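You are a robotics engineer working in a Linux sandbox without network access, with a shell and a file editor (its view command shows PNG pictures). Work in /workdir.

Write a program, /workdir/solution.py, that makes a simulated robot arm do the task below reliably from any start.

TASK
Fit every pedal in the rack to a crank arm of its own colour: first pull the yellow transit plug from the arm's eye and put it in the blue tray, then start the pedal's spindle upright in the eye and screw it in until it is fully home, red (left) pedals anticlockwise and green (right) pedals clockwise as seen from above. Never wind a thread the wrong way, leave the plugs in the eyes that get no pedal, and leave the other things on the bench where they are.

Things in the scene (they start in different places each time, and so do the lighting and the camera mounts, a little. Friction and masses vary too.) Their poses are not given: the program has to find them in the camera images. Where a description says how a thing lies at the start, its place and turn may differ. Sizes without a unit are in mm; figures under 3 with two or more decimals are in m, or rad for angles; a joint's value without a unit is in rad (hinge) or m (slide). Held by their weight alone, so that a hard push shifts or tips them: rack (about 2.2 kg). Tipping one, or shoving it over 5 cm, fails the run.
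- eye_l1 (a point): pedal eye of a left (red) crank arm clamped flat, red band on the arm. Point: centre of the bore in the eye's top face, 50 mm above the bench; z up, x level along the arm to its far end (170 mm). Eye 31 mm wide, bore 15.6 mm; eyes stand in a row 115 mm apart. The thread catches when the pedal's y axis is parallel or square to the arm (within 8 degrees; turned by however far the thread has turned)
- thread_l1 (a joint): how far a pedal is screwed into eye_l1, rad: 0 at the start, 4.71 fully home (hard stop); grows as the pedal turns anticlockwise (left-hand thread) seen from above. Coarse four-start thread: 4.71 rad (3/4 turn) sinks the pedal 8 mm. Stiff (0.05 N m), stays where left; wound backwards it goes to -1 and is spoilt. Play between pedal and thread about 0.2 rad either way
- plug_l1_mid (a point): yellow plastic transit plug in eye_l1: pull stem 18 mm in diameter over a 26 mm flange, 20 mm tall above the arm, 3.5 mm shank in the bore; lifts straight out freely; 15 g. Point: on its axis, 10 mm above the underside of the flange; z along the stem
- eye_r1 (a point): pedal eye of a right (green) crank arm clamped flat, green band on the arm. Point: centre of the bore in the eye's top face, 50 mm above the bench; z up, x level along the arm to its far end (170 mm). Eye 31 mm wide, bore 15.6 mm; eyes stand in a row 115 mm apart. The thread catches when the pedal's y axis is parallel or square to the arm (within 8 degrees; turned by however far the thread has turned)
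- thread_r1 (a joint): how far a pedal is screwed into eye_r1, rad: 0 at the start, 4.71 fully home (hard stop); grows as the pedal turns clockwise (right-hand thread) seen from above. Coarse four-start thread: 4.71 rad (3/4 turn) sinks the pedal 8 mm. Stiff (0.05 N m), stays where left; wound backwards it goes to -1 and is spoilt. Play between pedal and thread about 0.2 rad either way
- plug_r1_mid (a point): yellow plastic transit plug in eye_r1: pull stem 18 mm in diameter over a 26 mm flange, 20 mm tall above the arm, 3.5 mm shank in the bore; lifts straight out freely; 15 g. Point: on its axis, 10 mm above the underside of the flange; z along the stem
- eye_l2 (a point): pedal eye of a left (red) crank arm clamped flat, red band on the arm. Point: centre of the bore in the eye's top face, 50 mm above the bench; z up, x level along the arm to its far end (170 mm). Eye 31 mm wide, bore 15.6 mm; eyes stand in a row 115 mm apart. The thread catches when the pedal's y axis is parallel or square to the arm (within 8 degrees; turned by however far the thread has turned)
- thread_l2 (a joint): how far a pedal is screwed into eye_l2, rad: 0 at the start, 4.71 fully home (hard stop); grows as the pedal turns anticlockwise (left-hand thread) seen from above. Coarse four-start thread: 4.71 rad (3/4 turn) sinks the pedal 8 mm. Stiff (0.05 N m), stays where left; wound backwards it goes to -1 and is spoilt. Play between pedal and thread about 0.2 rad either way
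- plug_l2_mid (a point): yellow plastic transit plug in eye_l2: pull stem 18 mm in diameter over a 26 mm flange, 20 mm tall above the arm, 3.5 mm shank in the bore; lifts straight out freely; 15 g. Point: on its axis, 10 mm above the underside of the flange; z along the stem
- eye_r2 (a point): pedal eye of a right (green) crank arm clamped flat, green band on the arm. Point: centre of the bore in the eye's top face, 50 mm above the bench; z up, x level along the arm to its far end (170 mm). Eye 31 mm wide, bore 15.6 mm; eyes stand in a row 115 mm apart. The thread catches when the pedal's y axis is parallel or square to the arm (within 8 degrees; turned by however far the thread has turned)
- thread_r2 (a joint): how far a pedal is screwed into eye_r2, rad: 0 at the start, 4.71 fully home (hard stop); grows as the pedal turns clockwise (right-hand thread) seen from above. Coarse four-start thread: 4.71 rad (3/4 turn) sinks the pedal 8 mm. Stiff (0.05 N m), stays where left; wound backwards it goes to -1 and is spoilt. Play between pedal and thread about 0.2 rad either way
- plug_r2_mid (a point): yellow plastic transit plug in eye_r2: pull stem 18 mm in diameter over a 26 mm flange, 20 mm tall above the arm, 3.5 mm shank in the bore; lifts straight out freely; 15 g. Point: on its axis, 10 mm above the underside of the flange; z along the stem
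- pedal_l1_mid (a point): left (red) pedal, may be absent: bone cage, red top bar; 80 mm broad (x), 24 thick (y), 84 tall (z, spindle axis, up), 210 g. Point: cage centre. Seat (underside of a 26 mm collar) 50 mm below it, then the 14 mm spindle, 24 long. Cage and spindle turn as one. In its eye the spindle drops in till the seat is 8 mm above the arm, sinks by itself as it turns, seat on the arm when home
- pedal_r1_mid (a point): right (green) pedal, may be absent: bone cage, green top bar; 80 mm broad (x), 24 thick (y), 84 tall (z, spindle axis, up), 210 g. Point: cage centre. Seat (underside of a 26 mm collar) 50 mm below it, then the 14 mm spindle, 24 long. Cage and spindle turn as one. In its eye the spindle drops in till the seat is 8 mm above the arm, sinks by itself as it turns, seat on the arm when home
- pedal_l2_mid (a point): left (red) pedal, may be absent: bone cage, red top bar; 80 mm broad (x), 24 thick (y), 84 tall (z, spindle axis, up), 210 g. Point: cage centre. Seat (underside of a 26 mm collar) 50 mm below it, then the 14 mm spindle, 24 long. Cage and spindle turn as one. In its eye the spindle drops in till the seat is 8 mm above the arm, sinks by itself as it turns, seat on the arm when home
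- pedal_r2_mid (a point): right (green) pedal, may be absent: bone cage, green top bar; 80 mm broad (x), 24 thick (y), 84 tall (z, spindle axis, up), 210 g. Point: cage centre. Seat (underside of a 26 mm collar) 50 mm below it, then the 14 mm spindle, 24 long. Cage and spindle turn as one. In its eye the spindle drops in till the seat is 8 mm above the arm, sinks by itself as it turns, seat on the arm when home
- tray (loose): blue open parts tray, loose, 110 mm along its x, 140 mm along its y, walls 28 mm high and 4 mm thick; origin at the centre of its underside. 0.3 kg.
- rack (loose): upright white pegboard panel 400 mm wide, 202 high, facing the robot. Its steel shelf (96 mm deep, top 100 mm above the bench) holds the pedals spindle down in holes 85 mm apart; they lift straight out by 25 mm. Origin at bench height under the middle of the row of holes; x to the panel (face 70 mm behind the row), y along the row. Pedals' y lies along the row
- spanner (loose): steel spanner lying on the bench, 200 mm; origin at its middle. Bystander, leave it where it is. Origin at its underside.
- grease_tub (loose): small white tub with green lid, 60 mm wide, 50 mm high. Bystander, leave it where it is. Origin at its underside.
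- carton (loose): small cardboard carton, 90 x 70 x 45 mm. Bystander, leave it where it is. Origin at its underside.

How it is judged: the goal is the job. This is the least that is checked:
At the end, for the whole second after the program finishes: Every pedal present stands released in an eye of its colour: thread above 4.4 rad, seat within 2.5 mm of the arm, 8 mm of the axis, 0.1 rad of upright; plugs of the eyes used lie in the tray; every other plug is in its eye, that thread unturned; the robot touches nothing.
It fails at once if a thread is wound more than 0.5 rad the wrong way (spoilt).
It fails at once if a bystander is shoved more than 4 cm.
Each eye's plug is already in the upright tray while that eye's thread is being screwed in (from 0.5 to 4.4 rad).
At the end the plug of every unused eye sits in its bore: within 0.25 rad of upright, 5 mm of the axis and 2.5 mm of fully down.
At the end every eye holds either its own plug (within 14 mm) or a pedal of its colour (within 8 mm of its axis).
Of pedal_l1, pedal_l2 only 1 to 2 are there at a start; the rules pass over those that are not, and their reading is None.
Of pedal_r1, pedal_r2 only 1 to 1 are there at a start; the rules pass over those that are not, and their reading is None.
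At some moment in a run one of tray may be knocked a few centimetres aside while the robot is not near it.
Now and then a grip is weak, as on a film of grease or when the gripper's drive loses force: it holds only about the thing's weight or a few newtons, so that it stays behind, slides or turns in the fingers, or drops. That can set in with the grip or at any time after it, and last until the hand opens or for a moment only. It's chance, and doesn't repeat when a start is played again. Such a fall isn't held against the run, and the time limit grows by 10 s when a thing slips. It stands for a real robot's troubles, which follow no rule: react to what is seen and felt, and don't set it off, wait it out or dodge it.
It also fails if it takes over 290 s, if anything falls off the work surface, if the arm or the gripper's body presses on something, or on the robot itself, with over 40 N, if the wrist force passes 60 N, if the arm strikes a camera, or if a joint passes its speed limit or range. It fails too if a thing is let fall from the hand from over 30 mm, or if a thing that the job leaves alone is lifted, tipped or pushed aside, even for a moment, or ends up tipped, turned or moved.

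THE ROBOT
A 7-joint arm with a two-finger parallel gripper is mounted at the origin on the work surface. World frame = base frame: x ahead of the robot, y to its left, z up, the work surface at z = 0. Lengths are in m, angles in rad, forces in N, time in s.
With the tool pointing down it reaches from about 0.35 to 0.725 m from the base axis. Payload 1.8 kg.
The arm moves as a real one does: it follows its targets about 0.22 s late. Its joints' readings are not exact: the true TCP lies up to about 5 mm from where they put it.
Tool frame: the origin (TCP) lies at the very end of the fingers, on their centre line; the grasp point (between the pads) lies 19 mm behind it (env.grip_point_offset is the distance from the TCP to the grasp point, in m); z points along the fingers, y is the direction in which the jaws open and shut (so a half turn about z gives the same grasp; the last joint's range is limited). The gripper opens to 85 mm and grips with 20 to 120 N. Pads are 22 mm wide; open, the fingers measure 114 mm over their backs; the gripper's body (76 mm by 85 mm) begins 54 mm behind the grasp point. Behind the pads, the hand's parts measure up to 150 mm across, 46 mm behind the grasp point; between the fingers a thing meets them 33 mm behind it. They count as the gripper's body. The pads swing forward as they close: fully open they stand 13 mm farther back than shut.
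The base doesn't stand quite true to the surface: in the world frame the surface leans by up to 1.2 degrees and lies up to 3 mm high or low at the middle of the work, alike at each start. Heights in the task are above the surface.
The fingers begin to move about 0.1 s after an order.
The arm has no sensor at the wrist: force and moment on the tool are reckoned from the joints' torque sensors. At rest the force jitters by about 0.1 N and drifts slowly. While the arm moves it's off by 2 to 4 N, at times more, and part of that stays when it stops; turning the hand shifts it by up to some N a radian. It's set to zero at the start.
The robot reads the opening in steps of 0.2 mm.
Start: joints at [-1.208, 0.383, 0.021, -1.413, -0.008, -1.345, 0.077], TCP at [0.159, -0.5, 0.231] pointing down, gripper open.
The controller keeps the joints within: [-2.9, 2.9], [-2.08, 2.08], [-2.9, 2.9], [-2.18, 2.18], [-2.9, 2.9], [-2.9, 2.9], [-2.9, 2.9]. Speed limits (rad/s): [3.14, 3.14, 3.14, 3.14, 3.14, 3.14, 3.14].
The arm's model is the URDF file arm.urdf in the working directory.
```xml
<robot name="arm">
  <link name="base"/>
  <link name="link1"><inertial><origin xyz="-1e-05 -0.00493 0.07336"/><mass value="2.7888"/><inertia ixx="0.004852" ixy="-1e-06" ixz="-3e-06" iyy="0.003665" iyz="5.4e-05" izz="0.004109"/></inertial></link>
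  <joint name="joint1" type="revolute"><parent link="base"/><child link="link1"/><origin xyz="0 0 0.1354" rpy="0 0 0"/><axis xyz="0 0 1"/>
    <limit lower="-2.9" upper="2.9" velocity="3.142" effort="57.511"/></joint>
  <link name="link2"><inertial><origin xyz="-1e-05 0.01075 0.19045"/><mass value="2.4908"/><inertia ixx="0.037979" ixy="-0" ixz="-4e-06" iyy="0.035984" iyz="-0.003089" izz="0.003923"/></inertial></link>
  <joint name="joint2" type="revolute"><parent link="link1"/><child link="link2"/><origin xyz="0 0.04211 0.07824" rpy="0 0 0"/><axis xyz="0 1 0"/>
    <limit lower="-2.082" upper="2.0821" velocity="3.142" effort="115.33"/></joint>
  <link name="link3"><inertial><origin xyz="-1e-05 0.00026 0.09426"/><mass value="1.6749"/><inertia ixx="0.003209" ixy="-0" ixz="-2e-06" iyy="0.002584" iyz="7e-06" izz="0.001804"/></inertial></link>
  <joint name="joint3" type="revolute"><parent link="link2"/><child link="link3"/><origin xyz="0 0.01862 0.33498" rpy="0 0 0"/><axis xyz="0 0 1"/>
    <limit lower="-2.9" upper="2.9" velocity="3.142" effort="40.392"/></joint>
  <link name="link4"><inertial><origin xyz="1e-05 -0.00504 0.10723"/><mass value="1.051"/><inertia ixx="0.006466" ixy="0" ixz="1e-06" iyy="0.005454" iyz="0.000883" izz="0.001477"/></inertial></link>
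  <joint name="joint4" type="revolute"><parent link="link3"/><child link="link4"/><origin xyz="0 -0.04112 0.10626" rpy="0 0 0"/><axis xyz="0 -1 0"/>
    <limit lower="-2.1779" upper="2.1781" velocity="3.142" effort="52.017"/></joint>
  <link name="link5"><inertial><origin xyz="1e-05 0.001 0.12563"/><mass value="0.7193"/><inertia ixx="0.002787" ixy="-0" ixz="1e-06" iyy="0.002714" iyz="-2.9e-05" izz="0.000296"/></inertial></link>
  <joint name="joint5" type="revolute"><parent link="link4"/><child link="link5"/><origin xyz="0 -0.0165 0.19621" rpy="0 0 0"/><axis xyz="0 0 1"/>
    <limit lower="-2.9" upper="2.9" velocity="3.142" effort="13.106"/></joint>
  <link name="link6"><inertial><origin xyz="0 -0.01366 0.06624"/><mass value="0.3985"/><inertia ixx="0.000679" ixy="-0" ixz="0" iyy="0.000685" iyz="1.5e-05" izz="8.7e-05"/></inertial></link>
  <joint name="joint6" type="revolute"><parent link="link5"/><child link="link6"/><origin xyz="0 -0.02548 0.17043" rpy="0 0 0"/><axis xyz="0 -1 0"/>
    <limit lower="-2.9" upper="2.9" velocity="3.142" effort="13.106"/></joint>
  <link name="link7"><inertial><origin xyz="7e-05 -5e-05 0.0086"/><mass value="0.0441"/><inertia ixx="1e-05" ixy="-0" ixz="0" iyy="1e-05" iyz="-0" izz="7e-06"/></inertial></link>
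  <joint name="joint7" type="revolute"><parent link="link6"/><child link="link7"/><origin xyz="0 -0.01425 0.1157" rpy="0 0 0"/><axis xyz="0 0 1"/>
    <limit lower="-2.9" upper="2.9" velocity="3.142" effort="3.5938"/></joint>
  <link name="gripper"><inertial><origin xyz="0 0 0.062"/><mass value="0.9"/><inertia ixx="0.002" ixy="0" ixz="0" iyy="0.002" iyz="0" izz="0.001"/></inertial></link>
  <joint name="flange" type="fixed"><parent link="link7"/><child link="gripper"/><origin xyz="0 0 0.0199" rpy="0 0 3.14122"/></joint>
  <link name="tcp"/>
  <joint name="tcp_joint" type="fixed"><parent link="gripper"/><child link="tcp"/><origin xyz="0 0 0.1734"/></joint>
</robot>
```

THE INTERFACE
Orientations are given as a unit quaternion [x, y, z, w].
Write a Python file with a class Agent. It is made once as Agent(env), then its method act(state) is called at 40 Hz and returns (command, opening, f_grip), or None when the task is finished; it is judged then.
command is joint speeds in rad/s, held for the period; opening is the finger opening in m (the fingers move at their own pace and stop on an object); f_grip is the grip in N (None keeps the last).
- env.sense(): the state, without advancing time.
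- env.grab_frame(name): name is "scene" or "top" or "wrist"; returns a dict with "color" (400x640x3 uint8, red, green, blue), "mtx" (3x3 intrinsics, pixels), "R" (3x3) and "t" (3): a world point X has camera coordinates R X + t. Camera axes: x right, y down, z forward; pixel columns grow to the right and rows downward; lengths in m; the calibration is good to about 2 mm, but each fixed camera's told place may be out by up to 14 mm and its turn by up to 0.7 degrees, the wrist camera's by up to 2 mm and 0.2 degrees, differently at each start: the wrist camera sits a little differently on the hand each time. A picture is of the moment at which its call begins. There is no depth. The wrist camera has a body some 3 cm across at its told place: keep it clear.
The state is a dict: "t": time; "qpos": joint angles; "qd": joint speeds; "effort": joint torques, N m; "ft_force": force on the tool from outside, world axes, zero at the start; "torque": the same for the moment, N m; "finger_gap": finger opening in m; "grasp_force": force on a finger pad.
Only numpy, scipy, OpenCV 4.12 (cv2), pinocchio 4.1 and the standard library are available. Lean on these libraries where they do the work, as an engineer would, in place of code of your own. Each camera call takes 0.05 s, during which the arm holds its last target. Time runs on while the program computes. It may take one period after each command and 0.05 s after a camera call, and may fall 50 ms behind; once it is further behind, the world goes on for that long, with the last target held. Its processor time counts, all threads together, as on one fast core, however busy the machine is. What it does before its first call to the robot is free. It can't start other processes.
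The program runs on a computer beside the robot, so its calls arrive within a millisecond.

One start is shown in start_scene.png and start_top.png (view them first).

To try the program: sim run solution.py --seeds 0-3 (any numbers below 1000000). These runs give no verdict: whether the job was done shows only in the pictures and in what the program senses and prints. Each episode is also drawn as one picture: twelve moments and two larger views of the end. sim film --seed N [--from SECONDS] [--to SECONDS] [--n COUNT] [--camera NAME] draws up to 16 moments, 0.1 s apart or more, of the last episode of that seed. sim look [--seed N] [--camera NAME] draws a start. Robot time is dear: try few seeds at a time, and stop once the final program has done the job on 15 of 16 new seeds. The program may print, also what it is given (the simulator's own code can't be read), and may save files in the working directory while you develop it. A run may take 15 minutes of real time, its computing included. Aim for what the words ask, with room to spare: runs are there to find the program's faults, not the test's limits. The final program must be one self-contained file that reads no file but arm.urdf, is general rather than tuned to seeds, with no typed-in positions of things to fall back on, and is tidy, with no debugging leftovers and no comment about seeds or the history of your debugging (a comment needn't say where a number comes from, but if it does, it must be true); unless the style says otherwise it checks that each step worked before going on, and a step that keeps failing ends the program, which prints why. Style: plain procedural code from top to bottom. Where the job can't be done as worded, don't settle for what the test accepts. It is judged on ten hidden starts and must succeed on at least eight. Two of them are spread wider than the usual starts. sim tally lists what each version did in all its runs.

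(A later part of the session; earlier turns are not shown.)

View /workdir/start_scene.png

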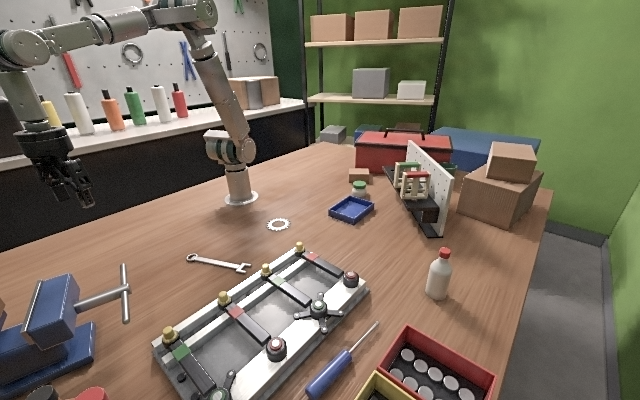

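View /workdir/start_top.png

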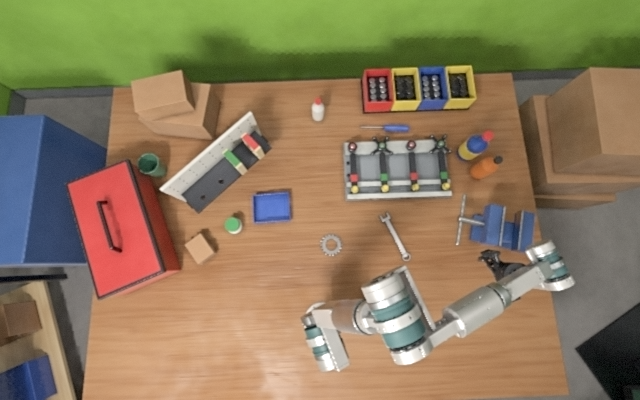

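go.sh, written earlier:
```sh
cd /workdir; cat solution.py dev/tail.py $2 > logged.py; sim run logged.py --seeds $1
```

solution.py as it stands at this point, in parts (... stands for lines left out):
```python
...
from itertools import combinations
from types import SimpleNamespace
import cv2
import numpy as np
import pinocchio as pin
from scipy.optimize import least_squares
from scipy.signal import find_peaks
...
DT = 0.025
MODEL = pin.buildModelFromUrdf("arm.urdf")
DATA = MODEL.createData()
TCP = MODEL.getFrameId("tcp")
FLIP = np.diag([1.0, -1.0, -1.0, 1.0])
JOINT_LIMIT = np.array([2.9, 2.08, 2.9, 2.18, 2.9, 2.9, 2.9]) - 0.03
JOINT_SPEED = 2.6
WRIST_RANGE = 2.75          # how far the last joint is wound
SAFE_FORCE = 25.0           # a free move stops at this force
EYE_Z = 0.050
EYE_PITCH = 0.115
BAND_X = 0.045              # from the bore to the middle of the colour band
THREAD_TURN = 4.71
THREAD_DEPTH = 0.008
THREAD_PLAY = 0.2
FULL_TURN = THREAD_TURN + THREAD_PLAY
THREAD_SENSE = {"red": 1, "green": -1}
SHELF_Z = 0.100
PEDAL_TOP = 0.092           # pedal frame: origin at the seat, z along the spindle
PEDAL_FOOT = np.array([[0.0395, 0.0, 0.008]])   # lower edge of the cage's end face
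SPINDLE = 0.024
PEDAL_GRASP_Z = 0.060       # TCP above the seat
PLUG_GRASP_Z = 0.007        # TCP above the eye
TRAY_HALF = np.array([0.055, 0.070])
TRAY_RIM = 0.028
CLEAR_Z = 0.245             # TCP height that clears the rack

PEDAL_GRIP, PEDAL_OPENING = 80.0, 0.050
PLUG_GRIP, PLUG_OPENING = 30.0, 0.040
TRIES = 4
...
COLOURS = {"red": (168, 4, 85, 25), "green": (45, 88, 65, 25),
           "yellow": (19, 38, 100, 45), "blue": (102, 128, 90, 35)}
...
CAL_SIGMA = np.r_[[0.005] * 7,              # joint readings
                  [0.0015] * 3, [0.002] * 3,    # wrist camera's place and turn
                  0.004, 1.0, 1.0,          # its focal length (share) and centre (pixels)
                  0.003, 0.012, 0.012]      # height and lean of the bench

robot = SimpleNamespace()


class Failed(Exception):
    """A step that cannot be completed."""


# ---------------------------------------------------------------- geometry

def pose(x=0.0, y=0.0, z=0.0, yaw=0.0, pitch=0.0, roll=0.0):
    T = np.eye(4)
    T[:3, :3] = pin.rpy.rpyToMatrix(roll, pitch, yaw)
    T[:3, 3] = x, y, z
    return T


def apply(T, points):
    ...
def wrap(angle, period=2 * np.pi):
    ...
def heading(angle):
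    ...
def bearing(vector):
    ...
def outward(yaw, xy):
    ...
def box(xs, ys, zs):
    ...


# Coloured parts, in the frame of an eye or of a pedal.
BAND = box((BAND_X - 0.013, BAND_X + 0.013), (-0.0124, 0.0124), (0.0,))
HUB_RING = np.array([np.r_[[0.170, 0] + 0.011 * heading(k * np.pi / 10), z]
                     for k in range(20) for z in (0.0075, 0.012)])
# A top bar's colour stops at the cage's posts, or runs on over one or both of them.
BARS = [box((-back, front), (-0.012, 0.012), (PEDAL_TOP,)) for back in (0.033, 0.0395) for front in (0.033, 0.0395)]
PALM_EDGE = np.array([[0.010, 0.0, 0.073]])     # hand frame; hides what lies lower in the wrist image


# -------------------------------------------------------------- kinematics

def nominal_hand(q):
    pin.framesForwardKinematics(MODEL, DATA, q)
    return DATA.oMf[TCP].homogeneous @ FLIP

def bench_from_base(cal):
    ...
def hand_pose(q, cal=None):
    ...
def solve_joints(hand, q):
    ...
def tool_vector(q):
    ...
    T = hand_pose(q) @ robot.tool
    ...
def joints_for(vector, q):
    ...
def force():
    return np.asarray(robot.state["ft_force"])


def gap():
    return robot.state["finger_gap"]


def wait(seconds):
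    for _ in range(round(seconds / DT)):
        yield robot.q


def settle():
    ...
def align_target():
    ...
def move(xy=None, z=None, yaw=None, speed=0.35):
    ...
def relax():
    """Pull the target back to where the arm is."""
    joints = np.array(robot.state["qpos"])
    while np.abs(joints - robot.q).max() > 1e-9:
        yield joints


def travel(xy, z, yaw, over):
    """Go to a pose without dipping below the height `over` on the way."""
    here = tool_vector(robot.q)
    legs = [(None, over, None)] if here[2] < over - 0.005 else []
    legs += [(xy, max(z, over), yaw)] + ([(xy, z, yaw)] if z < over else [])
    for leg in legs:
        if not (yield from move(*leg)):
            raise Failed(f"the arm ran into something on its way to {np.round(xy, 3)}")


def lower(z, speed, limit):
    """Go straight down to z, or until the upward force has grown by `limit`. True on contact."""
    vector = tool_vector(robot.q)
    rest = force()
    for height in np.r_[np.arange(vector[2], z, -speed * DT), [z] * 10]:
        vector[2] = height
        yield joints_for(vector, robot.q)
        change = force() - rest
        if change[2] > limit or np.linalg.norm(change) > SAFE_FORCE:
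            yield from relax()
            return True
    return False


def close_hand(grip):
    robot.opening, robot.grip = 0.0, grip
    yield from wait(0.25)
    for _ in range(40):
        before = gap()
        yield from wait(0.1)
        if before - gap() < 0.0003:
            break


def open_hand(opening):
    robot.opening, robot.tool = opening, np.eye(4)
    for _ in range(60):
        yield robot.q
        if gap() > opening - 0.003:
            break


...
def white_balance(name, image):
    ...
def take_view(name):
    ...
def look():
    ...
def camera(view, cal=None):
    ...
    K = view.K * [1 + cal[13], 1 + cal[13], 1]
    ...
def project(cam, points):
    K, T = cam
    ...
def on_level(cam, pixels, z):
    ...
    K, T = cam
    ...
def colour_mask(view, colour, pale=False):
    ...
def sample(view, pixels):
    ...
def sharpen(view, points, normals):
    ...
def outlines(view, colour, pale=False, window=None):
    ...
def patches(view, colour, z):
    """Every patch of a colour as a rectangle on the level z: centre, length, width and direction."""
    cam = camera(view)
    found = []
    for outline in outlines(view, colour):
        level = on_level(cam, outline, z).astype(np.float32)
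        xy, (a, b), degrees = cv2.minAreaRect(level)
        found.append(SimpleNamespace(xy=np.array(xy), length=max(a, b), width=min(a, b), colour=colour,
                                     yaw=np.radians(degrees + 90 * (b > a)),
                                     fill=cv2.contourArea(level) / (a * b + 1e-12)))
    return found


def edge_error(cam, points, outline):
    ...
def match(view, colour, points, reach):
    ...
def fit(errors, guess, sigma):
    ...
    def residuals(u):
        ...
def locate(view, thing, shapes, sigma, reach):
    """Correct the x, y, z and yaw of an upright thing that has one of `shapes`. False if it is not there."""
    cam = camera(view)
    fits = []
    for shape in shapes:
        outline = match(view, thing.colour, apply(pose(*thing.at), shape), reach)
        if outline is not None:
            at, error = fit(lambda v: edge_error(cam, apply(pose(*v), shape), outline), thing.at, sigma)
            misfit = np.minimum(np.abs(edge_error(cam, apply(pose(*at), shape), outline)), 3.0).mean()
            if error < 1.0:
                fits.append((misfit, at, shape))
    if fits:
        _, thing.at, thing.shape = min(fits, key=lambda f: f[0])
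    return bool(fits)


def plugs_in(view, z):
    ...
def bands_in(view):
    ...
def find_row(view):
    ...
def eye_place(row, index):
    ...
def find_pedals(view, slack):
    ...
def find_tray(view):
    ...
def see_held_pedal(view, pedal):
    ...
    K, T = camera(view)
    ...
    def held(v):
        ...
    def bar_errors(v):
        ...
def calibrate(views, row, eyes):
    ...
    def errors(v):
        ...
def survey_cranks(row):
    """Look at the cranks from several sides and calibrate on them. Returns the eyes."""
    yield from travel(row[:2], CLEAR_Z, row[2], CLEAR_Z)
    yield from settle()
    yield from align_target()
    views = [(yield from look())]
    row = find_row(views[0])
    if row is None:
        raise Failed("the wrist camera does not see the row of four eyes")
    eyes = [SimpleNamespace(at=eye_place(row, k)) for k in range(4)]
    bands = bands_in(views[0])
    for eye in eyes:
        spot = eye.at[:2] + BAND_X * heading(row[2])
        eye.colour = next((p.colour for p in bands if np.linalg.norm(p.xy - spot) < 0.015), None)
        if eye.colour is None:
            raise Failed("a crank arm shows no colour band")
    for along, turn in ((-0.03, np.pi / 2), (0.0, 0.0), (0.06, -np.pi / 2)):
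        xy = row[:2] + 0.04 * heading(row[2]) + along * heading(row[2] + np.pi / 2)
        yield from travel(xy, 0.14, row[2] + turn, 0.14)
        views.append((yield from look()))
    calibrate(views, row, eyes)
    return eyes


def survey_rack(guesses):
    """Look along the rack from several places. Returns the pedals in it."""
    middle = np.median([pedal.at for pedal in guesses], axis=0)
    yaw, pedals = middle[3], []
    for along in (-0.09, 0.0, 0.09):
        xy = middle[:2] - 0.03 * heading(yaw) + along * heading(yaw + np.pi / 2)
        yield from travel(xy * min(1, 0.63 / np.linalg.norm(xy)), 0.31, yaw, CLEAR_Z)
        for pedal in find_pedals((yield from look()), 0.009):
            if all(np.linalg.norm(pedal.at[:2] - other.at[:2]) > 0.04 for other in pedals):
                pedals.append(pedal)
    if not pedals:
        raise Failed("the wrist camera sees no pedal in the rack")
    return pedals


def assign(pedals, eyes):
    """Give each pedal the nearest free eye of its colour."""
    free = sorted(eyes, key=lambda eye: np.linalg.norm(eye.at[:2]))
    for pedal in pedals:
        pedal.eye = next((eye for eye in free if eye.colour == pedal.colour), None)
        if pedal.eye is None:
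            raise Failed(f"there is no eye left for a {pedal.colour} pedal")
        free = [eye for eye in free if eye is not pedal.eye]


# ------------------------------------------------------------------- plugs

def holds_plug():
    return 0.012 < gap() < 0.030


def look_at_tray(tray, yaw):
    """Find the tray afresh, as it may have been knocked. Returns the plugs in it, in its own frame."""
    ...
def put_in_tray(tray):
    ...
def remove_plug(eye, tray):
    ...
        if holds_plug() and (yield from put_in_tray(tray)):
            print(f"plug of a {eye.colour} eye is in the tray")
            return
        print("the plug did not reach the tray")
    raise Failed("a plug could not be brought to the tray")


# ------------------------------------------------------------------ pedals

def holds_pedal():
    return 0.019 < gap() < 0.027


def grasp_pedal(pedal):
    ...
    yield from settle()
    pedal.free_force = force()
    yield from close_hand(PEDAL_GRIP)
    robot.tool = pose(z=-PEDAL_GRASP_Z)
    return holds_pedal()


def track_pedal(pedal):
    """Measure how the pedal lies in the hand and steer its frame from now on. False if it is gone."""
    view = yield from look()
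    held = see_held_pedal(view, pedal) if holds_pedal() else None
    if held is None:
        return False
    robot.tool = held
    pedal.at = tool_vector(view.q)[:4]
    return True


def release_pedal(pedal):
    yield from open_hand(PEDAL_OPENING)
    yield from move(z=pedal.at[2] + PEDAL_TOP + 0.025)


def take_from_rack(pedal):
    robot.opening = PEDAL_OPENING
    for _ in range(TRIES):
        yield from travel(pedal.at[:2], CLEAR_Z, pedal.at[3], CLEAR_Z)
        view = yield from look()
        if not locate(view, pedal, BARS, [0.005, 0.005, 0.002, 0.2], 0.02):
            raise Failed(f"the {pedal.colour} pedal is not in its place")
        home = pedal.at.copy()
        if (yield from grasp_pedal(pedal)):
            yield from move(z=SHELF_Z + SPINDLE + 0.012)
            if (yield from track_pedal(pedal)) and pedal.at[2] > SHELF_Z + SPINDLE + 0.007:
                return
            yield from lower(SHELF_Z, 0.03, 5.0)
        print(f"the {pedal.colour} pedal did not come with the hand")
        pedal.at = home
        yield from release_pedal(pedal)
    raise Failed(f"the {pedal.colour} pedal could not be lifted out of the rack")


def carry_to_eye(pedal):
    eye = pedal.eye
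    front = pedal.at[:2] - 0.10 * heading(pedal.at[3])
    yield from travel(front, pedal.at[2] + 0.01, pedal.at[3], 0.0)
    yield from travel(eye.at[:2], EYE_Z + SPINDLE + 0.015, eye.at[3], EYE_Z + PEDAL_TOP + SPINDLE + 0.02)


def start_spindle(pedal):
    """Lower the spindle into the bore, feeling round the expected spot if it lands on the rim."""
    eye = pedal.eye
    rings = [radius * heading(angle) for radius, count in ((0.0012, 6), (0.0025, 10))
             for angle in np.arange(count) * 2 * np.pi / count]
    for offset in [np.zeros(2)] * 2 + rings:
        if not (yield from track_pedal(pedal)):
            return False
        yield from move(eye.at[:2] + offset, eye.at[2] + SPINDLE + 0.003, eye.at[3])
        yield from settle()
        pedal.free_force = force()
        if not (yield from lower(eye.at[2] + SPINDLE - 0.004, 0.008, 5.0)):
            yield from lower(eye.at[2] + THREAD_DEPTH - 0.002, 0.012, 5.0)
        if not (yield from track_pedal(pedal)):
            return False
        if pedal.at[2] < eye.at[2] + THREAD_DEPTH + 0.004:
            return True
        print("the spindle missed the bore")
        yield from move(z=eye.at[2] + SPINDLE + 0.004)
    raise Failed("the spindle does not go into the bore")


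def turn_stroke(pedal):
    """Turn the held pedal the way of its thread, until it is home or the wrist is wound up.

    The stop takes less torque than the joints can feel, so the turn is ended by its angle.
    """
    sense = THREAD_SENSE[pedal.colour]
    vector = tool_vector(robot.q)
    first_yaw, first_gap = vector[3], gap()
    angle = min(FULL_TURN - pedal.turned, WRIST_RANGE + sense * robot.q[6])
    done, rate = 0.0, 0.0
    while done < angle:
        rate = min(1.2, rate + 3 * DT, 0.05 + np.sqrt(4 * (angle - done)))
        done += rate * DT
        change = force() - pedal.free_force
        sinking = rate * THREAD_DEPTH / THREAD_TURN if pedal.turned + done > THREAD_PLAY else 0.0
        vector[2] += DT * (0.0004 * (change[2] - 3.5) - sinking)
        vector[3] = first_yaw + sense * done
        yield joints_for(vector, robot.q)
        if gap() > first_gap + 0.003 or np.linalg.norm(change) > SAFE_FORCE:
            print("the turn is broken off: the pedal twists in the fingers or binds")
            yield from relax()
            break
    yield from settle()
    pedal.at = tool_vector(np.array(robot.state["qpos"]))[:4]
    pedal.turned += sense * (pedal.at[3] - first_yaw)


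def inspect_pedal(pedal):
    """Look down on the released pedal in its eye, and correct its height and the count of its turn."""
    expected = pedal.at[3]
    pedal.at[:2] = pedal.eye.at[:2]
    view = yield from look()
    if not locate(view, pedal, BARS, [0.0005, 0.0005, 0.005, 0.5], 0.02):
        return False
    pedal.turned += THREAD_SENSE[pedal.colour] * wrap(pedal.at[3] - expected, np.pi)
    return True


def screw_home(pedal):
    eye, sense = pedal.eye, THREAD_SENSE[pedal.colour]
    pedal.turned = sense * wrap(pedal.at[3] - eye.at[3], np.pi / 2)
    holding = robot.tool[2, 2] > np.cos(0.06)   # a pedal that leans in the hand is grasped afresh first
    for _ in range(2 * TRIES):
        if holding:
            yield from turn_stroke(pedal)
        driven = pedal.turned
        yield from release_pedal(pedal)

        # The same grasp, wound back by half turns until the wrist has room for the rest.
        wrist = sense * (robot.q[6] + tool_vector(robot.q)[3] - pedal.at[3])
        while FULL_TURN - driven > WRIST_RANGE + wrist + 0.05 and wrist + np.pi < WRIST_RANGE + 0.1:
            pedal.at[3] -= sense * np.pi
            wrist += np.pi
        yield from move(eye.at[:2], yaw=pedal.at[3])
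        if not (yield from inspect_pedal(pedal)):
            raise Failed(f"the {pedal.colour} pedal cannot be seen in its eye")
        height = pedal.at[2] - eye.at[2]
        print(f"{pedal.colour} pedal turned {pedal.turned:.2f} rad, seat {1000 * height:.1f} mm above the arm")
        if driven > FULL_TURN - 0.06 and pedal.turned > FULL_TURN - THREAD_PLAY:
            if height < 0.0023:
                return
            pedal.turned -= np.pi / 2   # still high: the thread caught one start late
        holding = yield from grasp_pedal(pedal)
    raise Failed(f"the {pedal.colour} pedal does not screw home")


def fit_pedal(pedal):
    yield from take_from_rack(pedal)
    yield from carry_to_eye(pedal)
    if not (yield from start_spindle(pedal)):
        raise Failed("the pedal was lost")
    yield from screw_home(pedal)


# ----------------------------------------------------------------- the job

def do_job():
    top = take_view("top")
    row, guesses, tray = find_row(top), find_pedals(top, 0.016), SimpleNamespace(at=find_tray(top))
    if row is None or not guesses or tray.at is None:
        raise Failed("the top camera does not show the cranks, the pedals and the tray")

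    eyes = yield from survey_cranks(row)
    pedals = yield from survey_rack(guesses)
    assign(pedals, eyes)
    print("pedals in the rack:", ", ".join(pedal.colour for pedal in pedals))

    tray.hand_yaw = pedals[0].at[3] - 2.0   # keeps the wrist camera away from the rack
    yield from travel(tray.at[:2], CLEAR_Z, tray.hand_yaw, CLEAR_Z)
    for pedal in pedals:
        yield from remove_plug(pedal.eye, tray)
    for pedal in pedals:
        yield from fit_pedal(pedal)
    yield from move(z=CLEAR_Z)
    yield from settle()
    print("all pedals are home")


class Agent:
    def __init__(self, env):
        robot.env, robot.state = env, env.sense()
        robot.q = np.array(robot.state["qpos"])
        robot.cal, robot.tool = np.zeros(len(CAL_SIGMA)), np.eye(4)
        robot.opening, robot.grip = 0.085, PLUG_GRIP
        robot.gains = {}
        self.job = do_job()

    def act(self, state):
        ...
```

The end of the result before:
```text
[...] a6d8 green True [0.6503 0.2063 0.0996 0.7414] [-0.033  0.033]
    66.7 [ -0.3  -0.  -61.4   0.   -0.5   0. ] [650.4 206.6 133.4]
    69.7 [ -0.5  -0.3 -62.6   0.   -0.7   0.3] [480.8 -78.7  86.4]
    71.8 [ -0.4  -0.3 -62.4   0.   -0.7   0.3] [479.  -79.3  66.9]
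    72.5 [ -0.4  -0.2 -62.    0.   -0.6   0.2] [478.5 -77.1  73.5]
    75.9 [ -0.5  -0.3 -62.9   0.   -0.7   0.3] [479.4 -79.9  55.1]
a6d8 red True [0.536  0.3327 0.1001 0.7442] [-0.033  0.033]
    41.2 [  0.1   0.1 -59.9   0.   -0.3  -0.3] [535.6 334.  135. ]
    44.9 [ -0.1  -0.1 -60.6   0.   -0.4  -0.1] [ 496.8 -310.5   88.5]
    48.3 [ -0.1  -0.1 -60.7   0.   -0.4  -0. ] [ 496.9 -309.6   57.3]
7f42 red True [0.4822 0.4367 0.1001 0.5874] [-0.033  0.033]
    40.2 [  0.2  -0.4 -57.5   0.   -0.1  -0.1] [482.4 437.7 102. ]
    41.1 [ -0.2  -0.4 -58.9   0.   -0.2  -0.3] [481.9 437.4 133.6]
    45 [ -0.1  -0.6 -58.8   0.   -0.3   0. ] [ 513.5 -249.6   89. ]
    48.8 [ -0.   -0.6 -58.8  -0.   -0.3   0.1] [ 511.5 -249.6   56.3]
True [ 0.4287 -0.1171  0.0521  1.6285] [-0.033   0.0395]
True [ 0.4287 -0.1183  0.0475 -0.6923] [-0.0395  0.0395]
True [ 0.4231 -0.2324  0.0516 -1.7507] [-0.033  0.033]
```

```bash
cd /workdir; python3 - <<'E'
exec(open('/workdir/dev/ed.py').read())
rep('''BARS = [box((-back, front), (-0.012, 0.012), (PEDAL_TOP,)) for back in (0.033, 0.0395) for front in (0.033, 0.0395)]''',
'''BARS = [box((-back, front), (-0.01185, 0.01185), (PEDAL_TOP,))
        for back in (0.033, 0.0395) for front in (0.033, 0.0395)]''')
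rep("fits.append((misfit, at, shape))","fits.append((misfit + 0.02 * np.sum(((at - thing.at) / sigma) ** 2), at, shape))")
rep("locate(view, pedal, BARS, [0.0005","locate(view, pedal, [pedal.shape], [0.0005")
rep('''    """A step that cannot be completed."""
''','''    """A step that cannot be completed."""


class Dropped(Exception):
    """The fingers have closed past the thing they held."""
''')
rep('''def wait(seconds):''','''def check_grip():
    if robot.held_gap is not None and gap() < 0.6 * robot.held_gap:
        robot.lost_at = hand_pose(np.array(robot.state["qpos"]))[:2, 3]
        raise Dropped


def wait(seconds):''')
between("def move(","def travel(",'''def reach(joints):
    while np.abs(joints - robot.q).max() > 1e-9:
        yield joints


def relax():
    """Pull the target back to where the arm is."""
    yield from reach(np.array(robot.state["qpos"]))


def glide(goal, speed=0.35, limit=SAFE_FORCE):
    """Move the steered frame in a straight line to a pose vector. False if it met something."""
    start = tool_vector(robot.q)
    distance = np.linalg.norm(goal[:3] - start[:3])
    turn = np.abs(goal[3:] - start[3:]).max()
    steps = round(max(0.2, distance / speed, 1.8 * distance ** 0.5, turn / 1.3, 0.8 * turn ** 0.5) / DT)
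    rest = force()
    for u in np.linspace(0, 1, steps + 1)[1:]:
        yield from reach(joints_for(start + (goal - start) * u * u * (3 - 2 * u), robot.q))
        check_grip()
        if np.linalg.norm(force() - rest) > limit:
            yield from relax()
            return False
    return True


def move(xy=None, z=None, yaw=None, speed=0.35):
    """Glide to an upright pose; what is not given stays as it is."""
    here = tool_vector(robot.q)
    return (yield from glide(np.r_[here[:2] if xy is None else xy[:2], here[2] if z is None else z,
                                   here[3] if yaw is None else yaw, 0.0, 0.0], speed))


''')
rep('''        yield joints_for(vector, robot.q)
        change = force() - rest
        if change[2] > limit''','''        yield joints_for(vector, robot.q)
        check_grip()
        change = force() - rest
        if change[2] > limit''')
rep('''        if before - gap() < 0.0003:
            break
''','''        if before - gap() < 0.0003:
            break
    robot.held_gap = gap()
''')
rep("robot.opening, robot.tool = opening, np.eye(4)","robot.opening, robot.tool, robot.held_gap = opening, np.eye(4), None")
rep("robot.opening, robot.grip = 0.085, PLUG_GRIP","robot.opening, robot.grip, robot.held_gap = 0.085, PLUG_GRIP, None")
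rep("fill=cv2.contourArea(level) / (a * b + 1e-12)))","area=cv2.contourArea(level), fill=cv2.contourArea(level) / (a * b + 1e-12)))")

between("def holds_plug","# ------------------------------------------------------------------ pedals",'''def within_reach(xy):
    radius = np.linalg.norm(xy)
    return xy * np.clip(radius, 0.36, 0.64) / radius


def search_spots():
    """Places from which to look for a thing that fell from the hand."""
    yaw = bearing(robot.lost_at)
    for ahead, aside in ((-0.05, 0.0), (-0.05, 0.15), (-0.05, -0.15), (-0.2, 0.0), (0.1, 0.0)):
        yield within_reach(robot.lost_at + ahead * heading(yaw) + aside * heading(yaw + np.pi / 2)), yaw


def in_tray(tray, xy):
    return np.all(np.abs((xy - tray.at[:2]) @ pose(*tray.at)[:2, :2]) < TRAY_HALF)


def look_at_tray(tray):
    """Find the tray afresh, as it may have been knocked. Returns the yellow patches in it."""
    for z in (0.18, CLEAR_Z, 0.30):
        yield from travel(tray.at[:2] - 0.04 * heading(tray.hand_yaw), z, tray.hand_yaw, 0.18)
        view = yield from look()
        at = find_tray(view)
        if at is not None:
            tray.at = at
            return [p for p in patches(view, "yellow", 0.015) if in_tray(tray, p.xy)]
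    raise Failed("the tray cannot be seen")


def tray_has_gained(tray):
    """Look whether the tray holds one more plug than it did."""
    area = sum(p.area for p in (yield from look_at_tray(tray)))
    gained = area > tray.plug_area + 0.4 * PLUG_AREA
    if gained:
        tray.plug_area = area
    return gained


def put_in_tray(tray):
    """Set the held plug down on the freest spot in the tray."""
    others = yield from look_at_tray(tray)
    yaw = tray.hand_yaw + wrap(tray.at[3] - tray.hand_yaw, np.pi / 2)
    jaws = np.abs(heading(yaw + np.pi / 2 - tray.at[3]))
    room = TRAY_HALF - 0.030 - 0.014 * jaws
    spots = apply(pose(*tray.at), box((-1, 0, 1), (-1, 0, 1), (0,)) * np.r_[room, 0])[:, :2]
    xy = max(spots, key=lambda spot: min([0.05] + [np.linalg.norm(spot - p.xy) for p in others])
             - 0.2 * abs((spot - tray.at[:2]) @ heading(yaw + np.pi / 2))
             + 0.1 * abs((spot - tray.at[:2]) @ heading(yaw)))
    yield from travel(xy, 0.05, yaw, 0.10)
    yield from lower(0.019, 0.04, 6.0)
    yield from open_hand(gap() + 0.012)
    yield from move(z=0.10)


def find_stray_plug(eyes, tray):
    """Middle of a plug that is neither in a plugged eye nor in the tray, from two views of it."""
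    plugged = [eye.at[:2] for eye in eyes if eye.plugged]

    def strays(view, z):
        cam = camera(view)
        return [xy for xy in plugs_in(view, z) if not in_tray(tray, xy) and np.linalg.norm(xy) < 0.73
                and all(np.linalg.norm(on_level(cam, project(cam, np.r_[xy, z][None]), EYE_Z + 0.008) - place) > 0.016
                        for place in plugged)]

    for xy, yaw in search_spots():
        yield from travel(xy, CLEAR_Z, yaw, CLEAR_Z)
        seen = strays((yield from look()), 0.03)
        for guess in sorted(seen, key=lambda xy: np.linalg.norm(xy - robot.lost_at))[:2]:
            rays = []
            for back in (0.08, 0.0):
                yield from travel(guess - back * heading(yaw), 0.13, yaw, 0.13)
                view = yield from look()
                near = [xy for xy in strays(view, 0.03) if np.linalg.norm(xy - guess) < 0.035]
                if near:
                    guess = min(near, key=lambda xy: np.linalg.norm(xy - guess))
                    rays.append((camera(view), project(camera(view), np.r_[guess, 0.03][None])))
            if len(rays) == 2:
                return fit(lambda p: np.concatenate([(project(cam, p[None]) - pixel)[0] for cam, pixel in rays]),
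                           np.r_[guess, 0.03], [0.1] * 3)[0]
    raise Failed("a fallen plug cannot be found")


def pick_plug(eye, eyes, tray, attempt):
    """Grasp the plug of an eye, in the eye or wherever it fell. True if it is in the hand."""
    yield from travel(eye.at[:2], 0.11, eye.at[3], 0.11)
    view = yield from look()
    locate(view, eye, [BAND], [0.002, 0.002, 0.0003, 0.002], 0.008)
    if any(np.linalg.norm(xy - eye.at[:2]) < 0.007 for xy in plugs_in(view, EYE_Z + 0.008)):
        yield from move(eye.at[:2], EYE_Z + PLUG_GRASP_Z)
    else:
        middle = yield from find_stray_plug(eyes, tray)
        yield from travel(middle[:2], middle[2] + 0.035, eye.at[3] - attempt % 2 * np.pi / 2, 0.11)
        yield from settle()
        yield from lower(max(middle[2] - 0.007, 0.004), 0.025, 5.0)
    yield from settle()
    yield from close_hand(PLUG_GRIP)
    yield from move(z=0.11)
    return 0.012 < gap() < 0.034


def remove_plug(eye, eyes, tray):
    eye.plugged, robot.lost_at = False, eye.at[:2]
    for attempt in range(TRIES + 1):
        yield from open_hand(PLUG_OPENING)
        try:
            if (yield from pick_plug(eye, eyes, tray, attempt)):
                yield from put_in_tray(tray)
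        except Dropped:
            print("the plug slipped from the fingers")
        yield from open_hand(PLUG_OPENING)
        if (yield from tray_has_gained(tray)):
            print(f"the plug of a {eye.colour} eye is in the tray")
            return
    raise Failed("a plug could not be brought to the tray")


''')
rep("TRAY_HALF = ","PLUG_AREA = np.pi * 0.013 ** 2\nTRAY_HALF = ")
rep("SimpleNamespace(at=eye_place(row, k)) for","SimpleNamespace(at=eye_place(row, k), plugged=True) for")
rep("SimpleNamespace(at=find_tray(top))","SimpleNamespace(at=find_tray(top), plug_area=0.0)")
rep("xy * min(1, 0.63 / np.linalg.norm(xy))","within_reach(xy)")
rep("remove_plug(pedal.eye, tray)","remove_plug(pedal.eye, eyes, tray)")
rep('''    for pedal in pedals:
        yield from fit_pedal(pedal)
''','''    # The eye farthest from the rack comes first, so that no pedal is carried over a fitted one.
    rack = pedals[0].at[:2].copy()
    for pedal in sorted(pedals, key=lambda pedal: -np.linalg.norm(pedal.eye.at[:2] - rack)):
        yield from fit_pedal(pedal)
''')

between("def track_pedal","def release_pedal",'''def track_pedal(pedal):
    """Measure how the pedal lies in the hand, and steer its frame from now on."""
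    view = yield from look()
    check_grip()
    held = see_held_pedal(view, pedal) if holds_pedal() else None
    if held is not None:
        robot.tool = held
    pedal.at = tool_vector(view.q)[:4]


''')
between("def take_from_rack","def turn_stroke",'''def take_from_rack(pedal):
    for _ in range(TRIES):
        yield from open_hand(PEDAL_OPENING)
        yield from travel(pedal.at[:2], CLEAR_Z, pedal.at[3], CLEAR_Z)
        if not locate((yield from look()), pedal, BARS, [0.005, 0.005, 0.002, 0.2], 0.02):
            raise Failed(f"the {pedal.colour} pedal is not in its place")
        home = pedal.at.copy()
        if (yield from grasp_pedal(pedal)):
            yield from move(z=SHELF_Z + SPINDLE + 0.014)
            yield from track_pedal(pedal)
            if pedal.at[2] > SHELF_Z + SPINDLE + 0.006:
                return
            yield from move(home[:2], yaw=home[3])
            yield from lower(SHELF_Z, 0.02, 5.0)
        print(f"the {pedal.colour} pedal did not come with the hand")
        pedal.at = home
        yield from release_pedal(pedal)
    raise Failed(f"the {pedal.colour} pedal could not be lifted out of the rack")


def carry_to_eye(pedal):
    eye, z = pedal.eye, SHELF_Z + SPINDLE + 0.016
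    yield from travel(pedal.at[:2] - 0.12 * heading(pedal.at[3]), z, pedal.at[3], 0.0)
    yield from travel(eye.at[:2], z - 0.015, eye.at[3], 0.0)


def start_spindle(pedal, yaw):
    """Lower the spindle into the bore, feeling round the expected spot if it lands on the rim."""
    eye = pedal.eye
    rings = [radius * heading(yaw + k * 2 * np.pi / count + half)
             for radius, count in ((0.0013, 6), (0.0026, 12)) for k in range(count // 2) for half in (0, np.pi)]
    yield from track_pedal(pedal)
    for offset in [np.zeros(2)] * 2 + rings:
        yield from move(eye.at[:2] + offset, eye.at[2] + SPINDLE + 0.004, yaw)
        yield from settle()
        pedal.free_force = force()
        if not (yield from lower(eye.at[2] + SPINDLE - 0.004, 0.008, 5.0)):
            yield from lower(eye.at[2] + THREAD_DEPTH - 0.003, 0.012, 5.0)
        yield from track_pedal(pedal)
        if pedal.at[2] < eye.at[2] + THREAD_DEPTH + 0.005:
            return
        print("the spindle is not in the bore yet")
        yield from move(z=eye.at[2] + SPINDLE + 0.004)
    raise Failed("the spindle does not go into the bore")


''')
rep('''    first_yaw, first_gap = vector[3], gap()
''','''    first_yaw, first_gap = vector[3], gap()
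    first_z = tool_vector(np.array(robot.state["qpos"]))[2]
''')
rep('''    pedal.turned += sense * (pedal.at[3] - first_yaw)
''','''    pedal.turned += sense * (pedal.at[3] - first_yaw)
    pedal.sunk += first_z - pedal.at[2]
''')
between("def screw_home","    for _ in range(2 * TRIES)",'''def screw_home(pedal):
    eye, sense = pedal.eye, THREAD_SENSE[pedal.colour]
    # The turn is counted from the orientation at which the thread catches.
    pedal.turned = THREAD_PLAY - (THREAD_PLAY - sense * (pedal.at[3] - eye.at[3])) % (np.pi / 2)
    pedal.sunk = 0.0
    # A pedal that has slid or turned in the fingers is grasped afresh first.
    holding = holds_pedal() and robot.tool[2, 2] > np.cos(0.06) and robot.tool[2, 3] > -PEDAL_GRASP_Z - 0.01
''')
rep('''            wrist += np.pi
''','''            pedal.shape = pedal.shape * [-1, -1, 1]
            wrist += np.pi
''')
rep('''seat {1000 * height:.1f} mm above the arm")''','''sunk {1000 * pedal.sunk:.1f} mm, "
              f"seat {1000 * height:.1f} mm above the arm")''')
rep("if height < 0.0023:","if height < 0.0023 or (height < 0.0033 and pedal.sunk > THREAD_DEPTH - 0.0013):")
between("def fit_pedal","# ---------------------------------",'''def fit_pedal(pedal):
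    try:
        yield from take_from_rack(pedal)
        yield from carry_to_eye(pedal)
        yield from start_spindle(pedal, pedal.eye.at[3])
    except Dropped:
        yield from open_hand(0.085)
        for xy, yaw in search_spots():
            yield from travel(xy, CLEAR_Z, yaw, CLEAR_Z)
            yield from look()
        for dy in (-0.8, 0, 0.8):
            yield from travel(robot.lost_at, 0.17, dy, 0.17)
            yield from look()
        raise Failed("the pedal was dropped")
    yield from screw_home(pedal)


''')
save()
E
cat > dev/drop.py <<'E'

# ---- development: open the hand in mid carry
_B=Agent
class Agent(_B):
    n=0;until=0;done=set()
    def act(s,st):
        r=_B.act(s,st)
        if r is None: return r
        p=hand_pose(np.array(st['qpos']))[:3,3]
        kind='pedal' if robot.grip>50 else 'plug'
        if robot.held_gap is None: s.p0=p
        elif kind in DROP and kind not in s.done and np.linalg.norm(p[:2]-s.p0[:2])>DROP[kind]:
            s.done.add(kind);s.until=st['t']+.35;s.g=gap();print('   INJECT',kind,p)
        if st['t']<s.until: return r[0],min(.085,s.g+.004),r[2]
        return r
E
echo "DROP={'plug':.04,'pedal':.2}" | cat - dev/drop.py > dev/d1.py; bash dev/go.sh 3 dev/d1.py
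```

```text
seed 3: ran (44.52 s, 0.19 s of it while the program computed)
  peaks (forces smoothed over 0.04 s; joint_speed as a share of its limit): {'wrist_N': 22.79, 'joint_speed': 1.0}
  printed:
    8.4 calibrated on 17 sightings, median error 0.20 px
    13.4 pedals in the rack: red, red, green
    16.8    locate red True [ 0.5  0.7 -0.  -0. ] [451.2 -47.9  50.   19.8]
    18.7 the plug slipped from the fingers
    23.2    locate red True [-0.  0. -0. -0.] [451.1 -47.8  49.9  19.8]
    26.0    INJECT plug [ 0.4531 -0.002   0.1791]
    26.2    WEAK 0.0 18.7
    26.6 the plug slipped from the fingers
    26.6    weak ends 0.0 6.9
    29.6    locate red True [ 0. -0. -0.  0.] [451.1 -47.9  49.9  19.8]
    43.2 giving up: the tray cannot be seen
    43.2 dev/run_fa5d.pkl [-0.     -0.0022  0.0011  0.0018  0.0002  0.0028  0.0026 -0.0005  0.0003 -0.      0.0003 -0.0006  0.0014  0.0021 -0.0962  0.1372  0.0006 -0.0132  0.0044]
seed 3 drawn, picture: /workdir/pics/film_9_3.png
1 run
```

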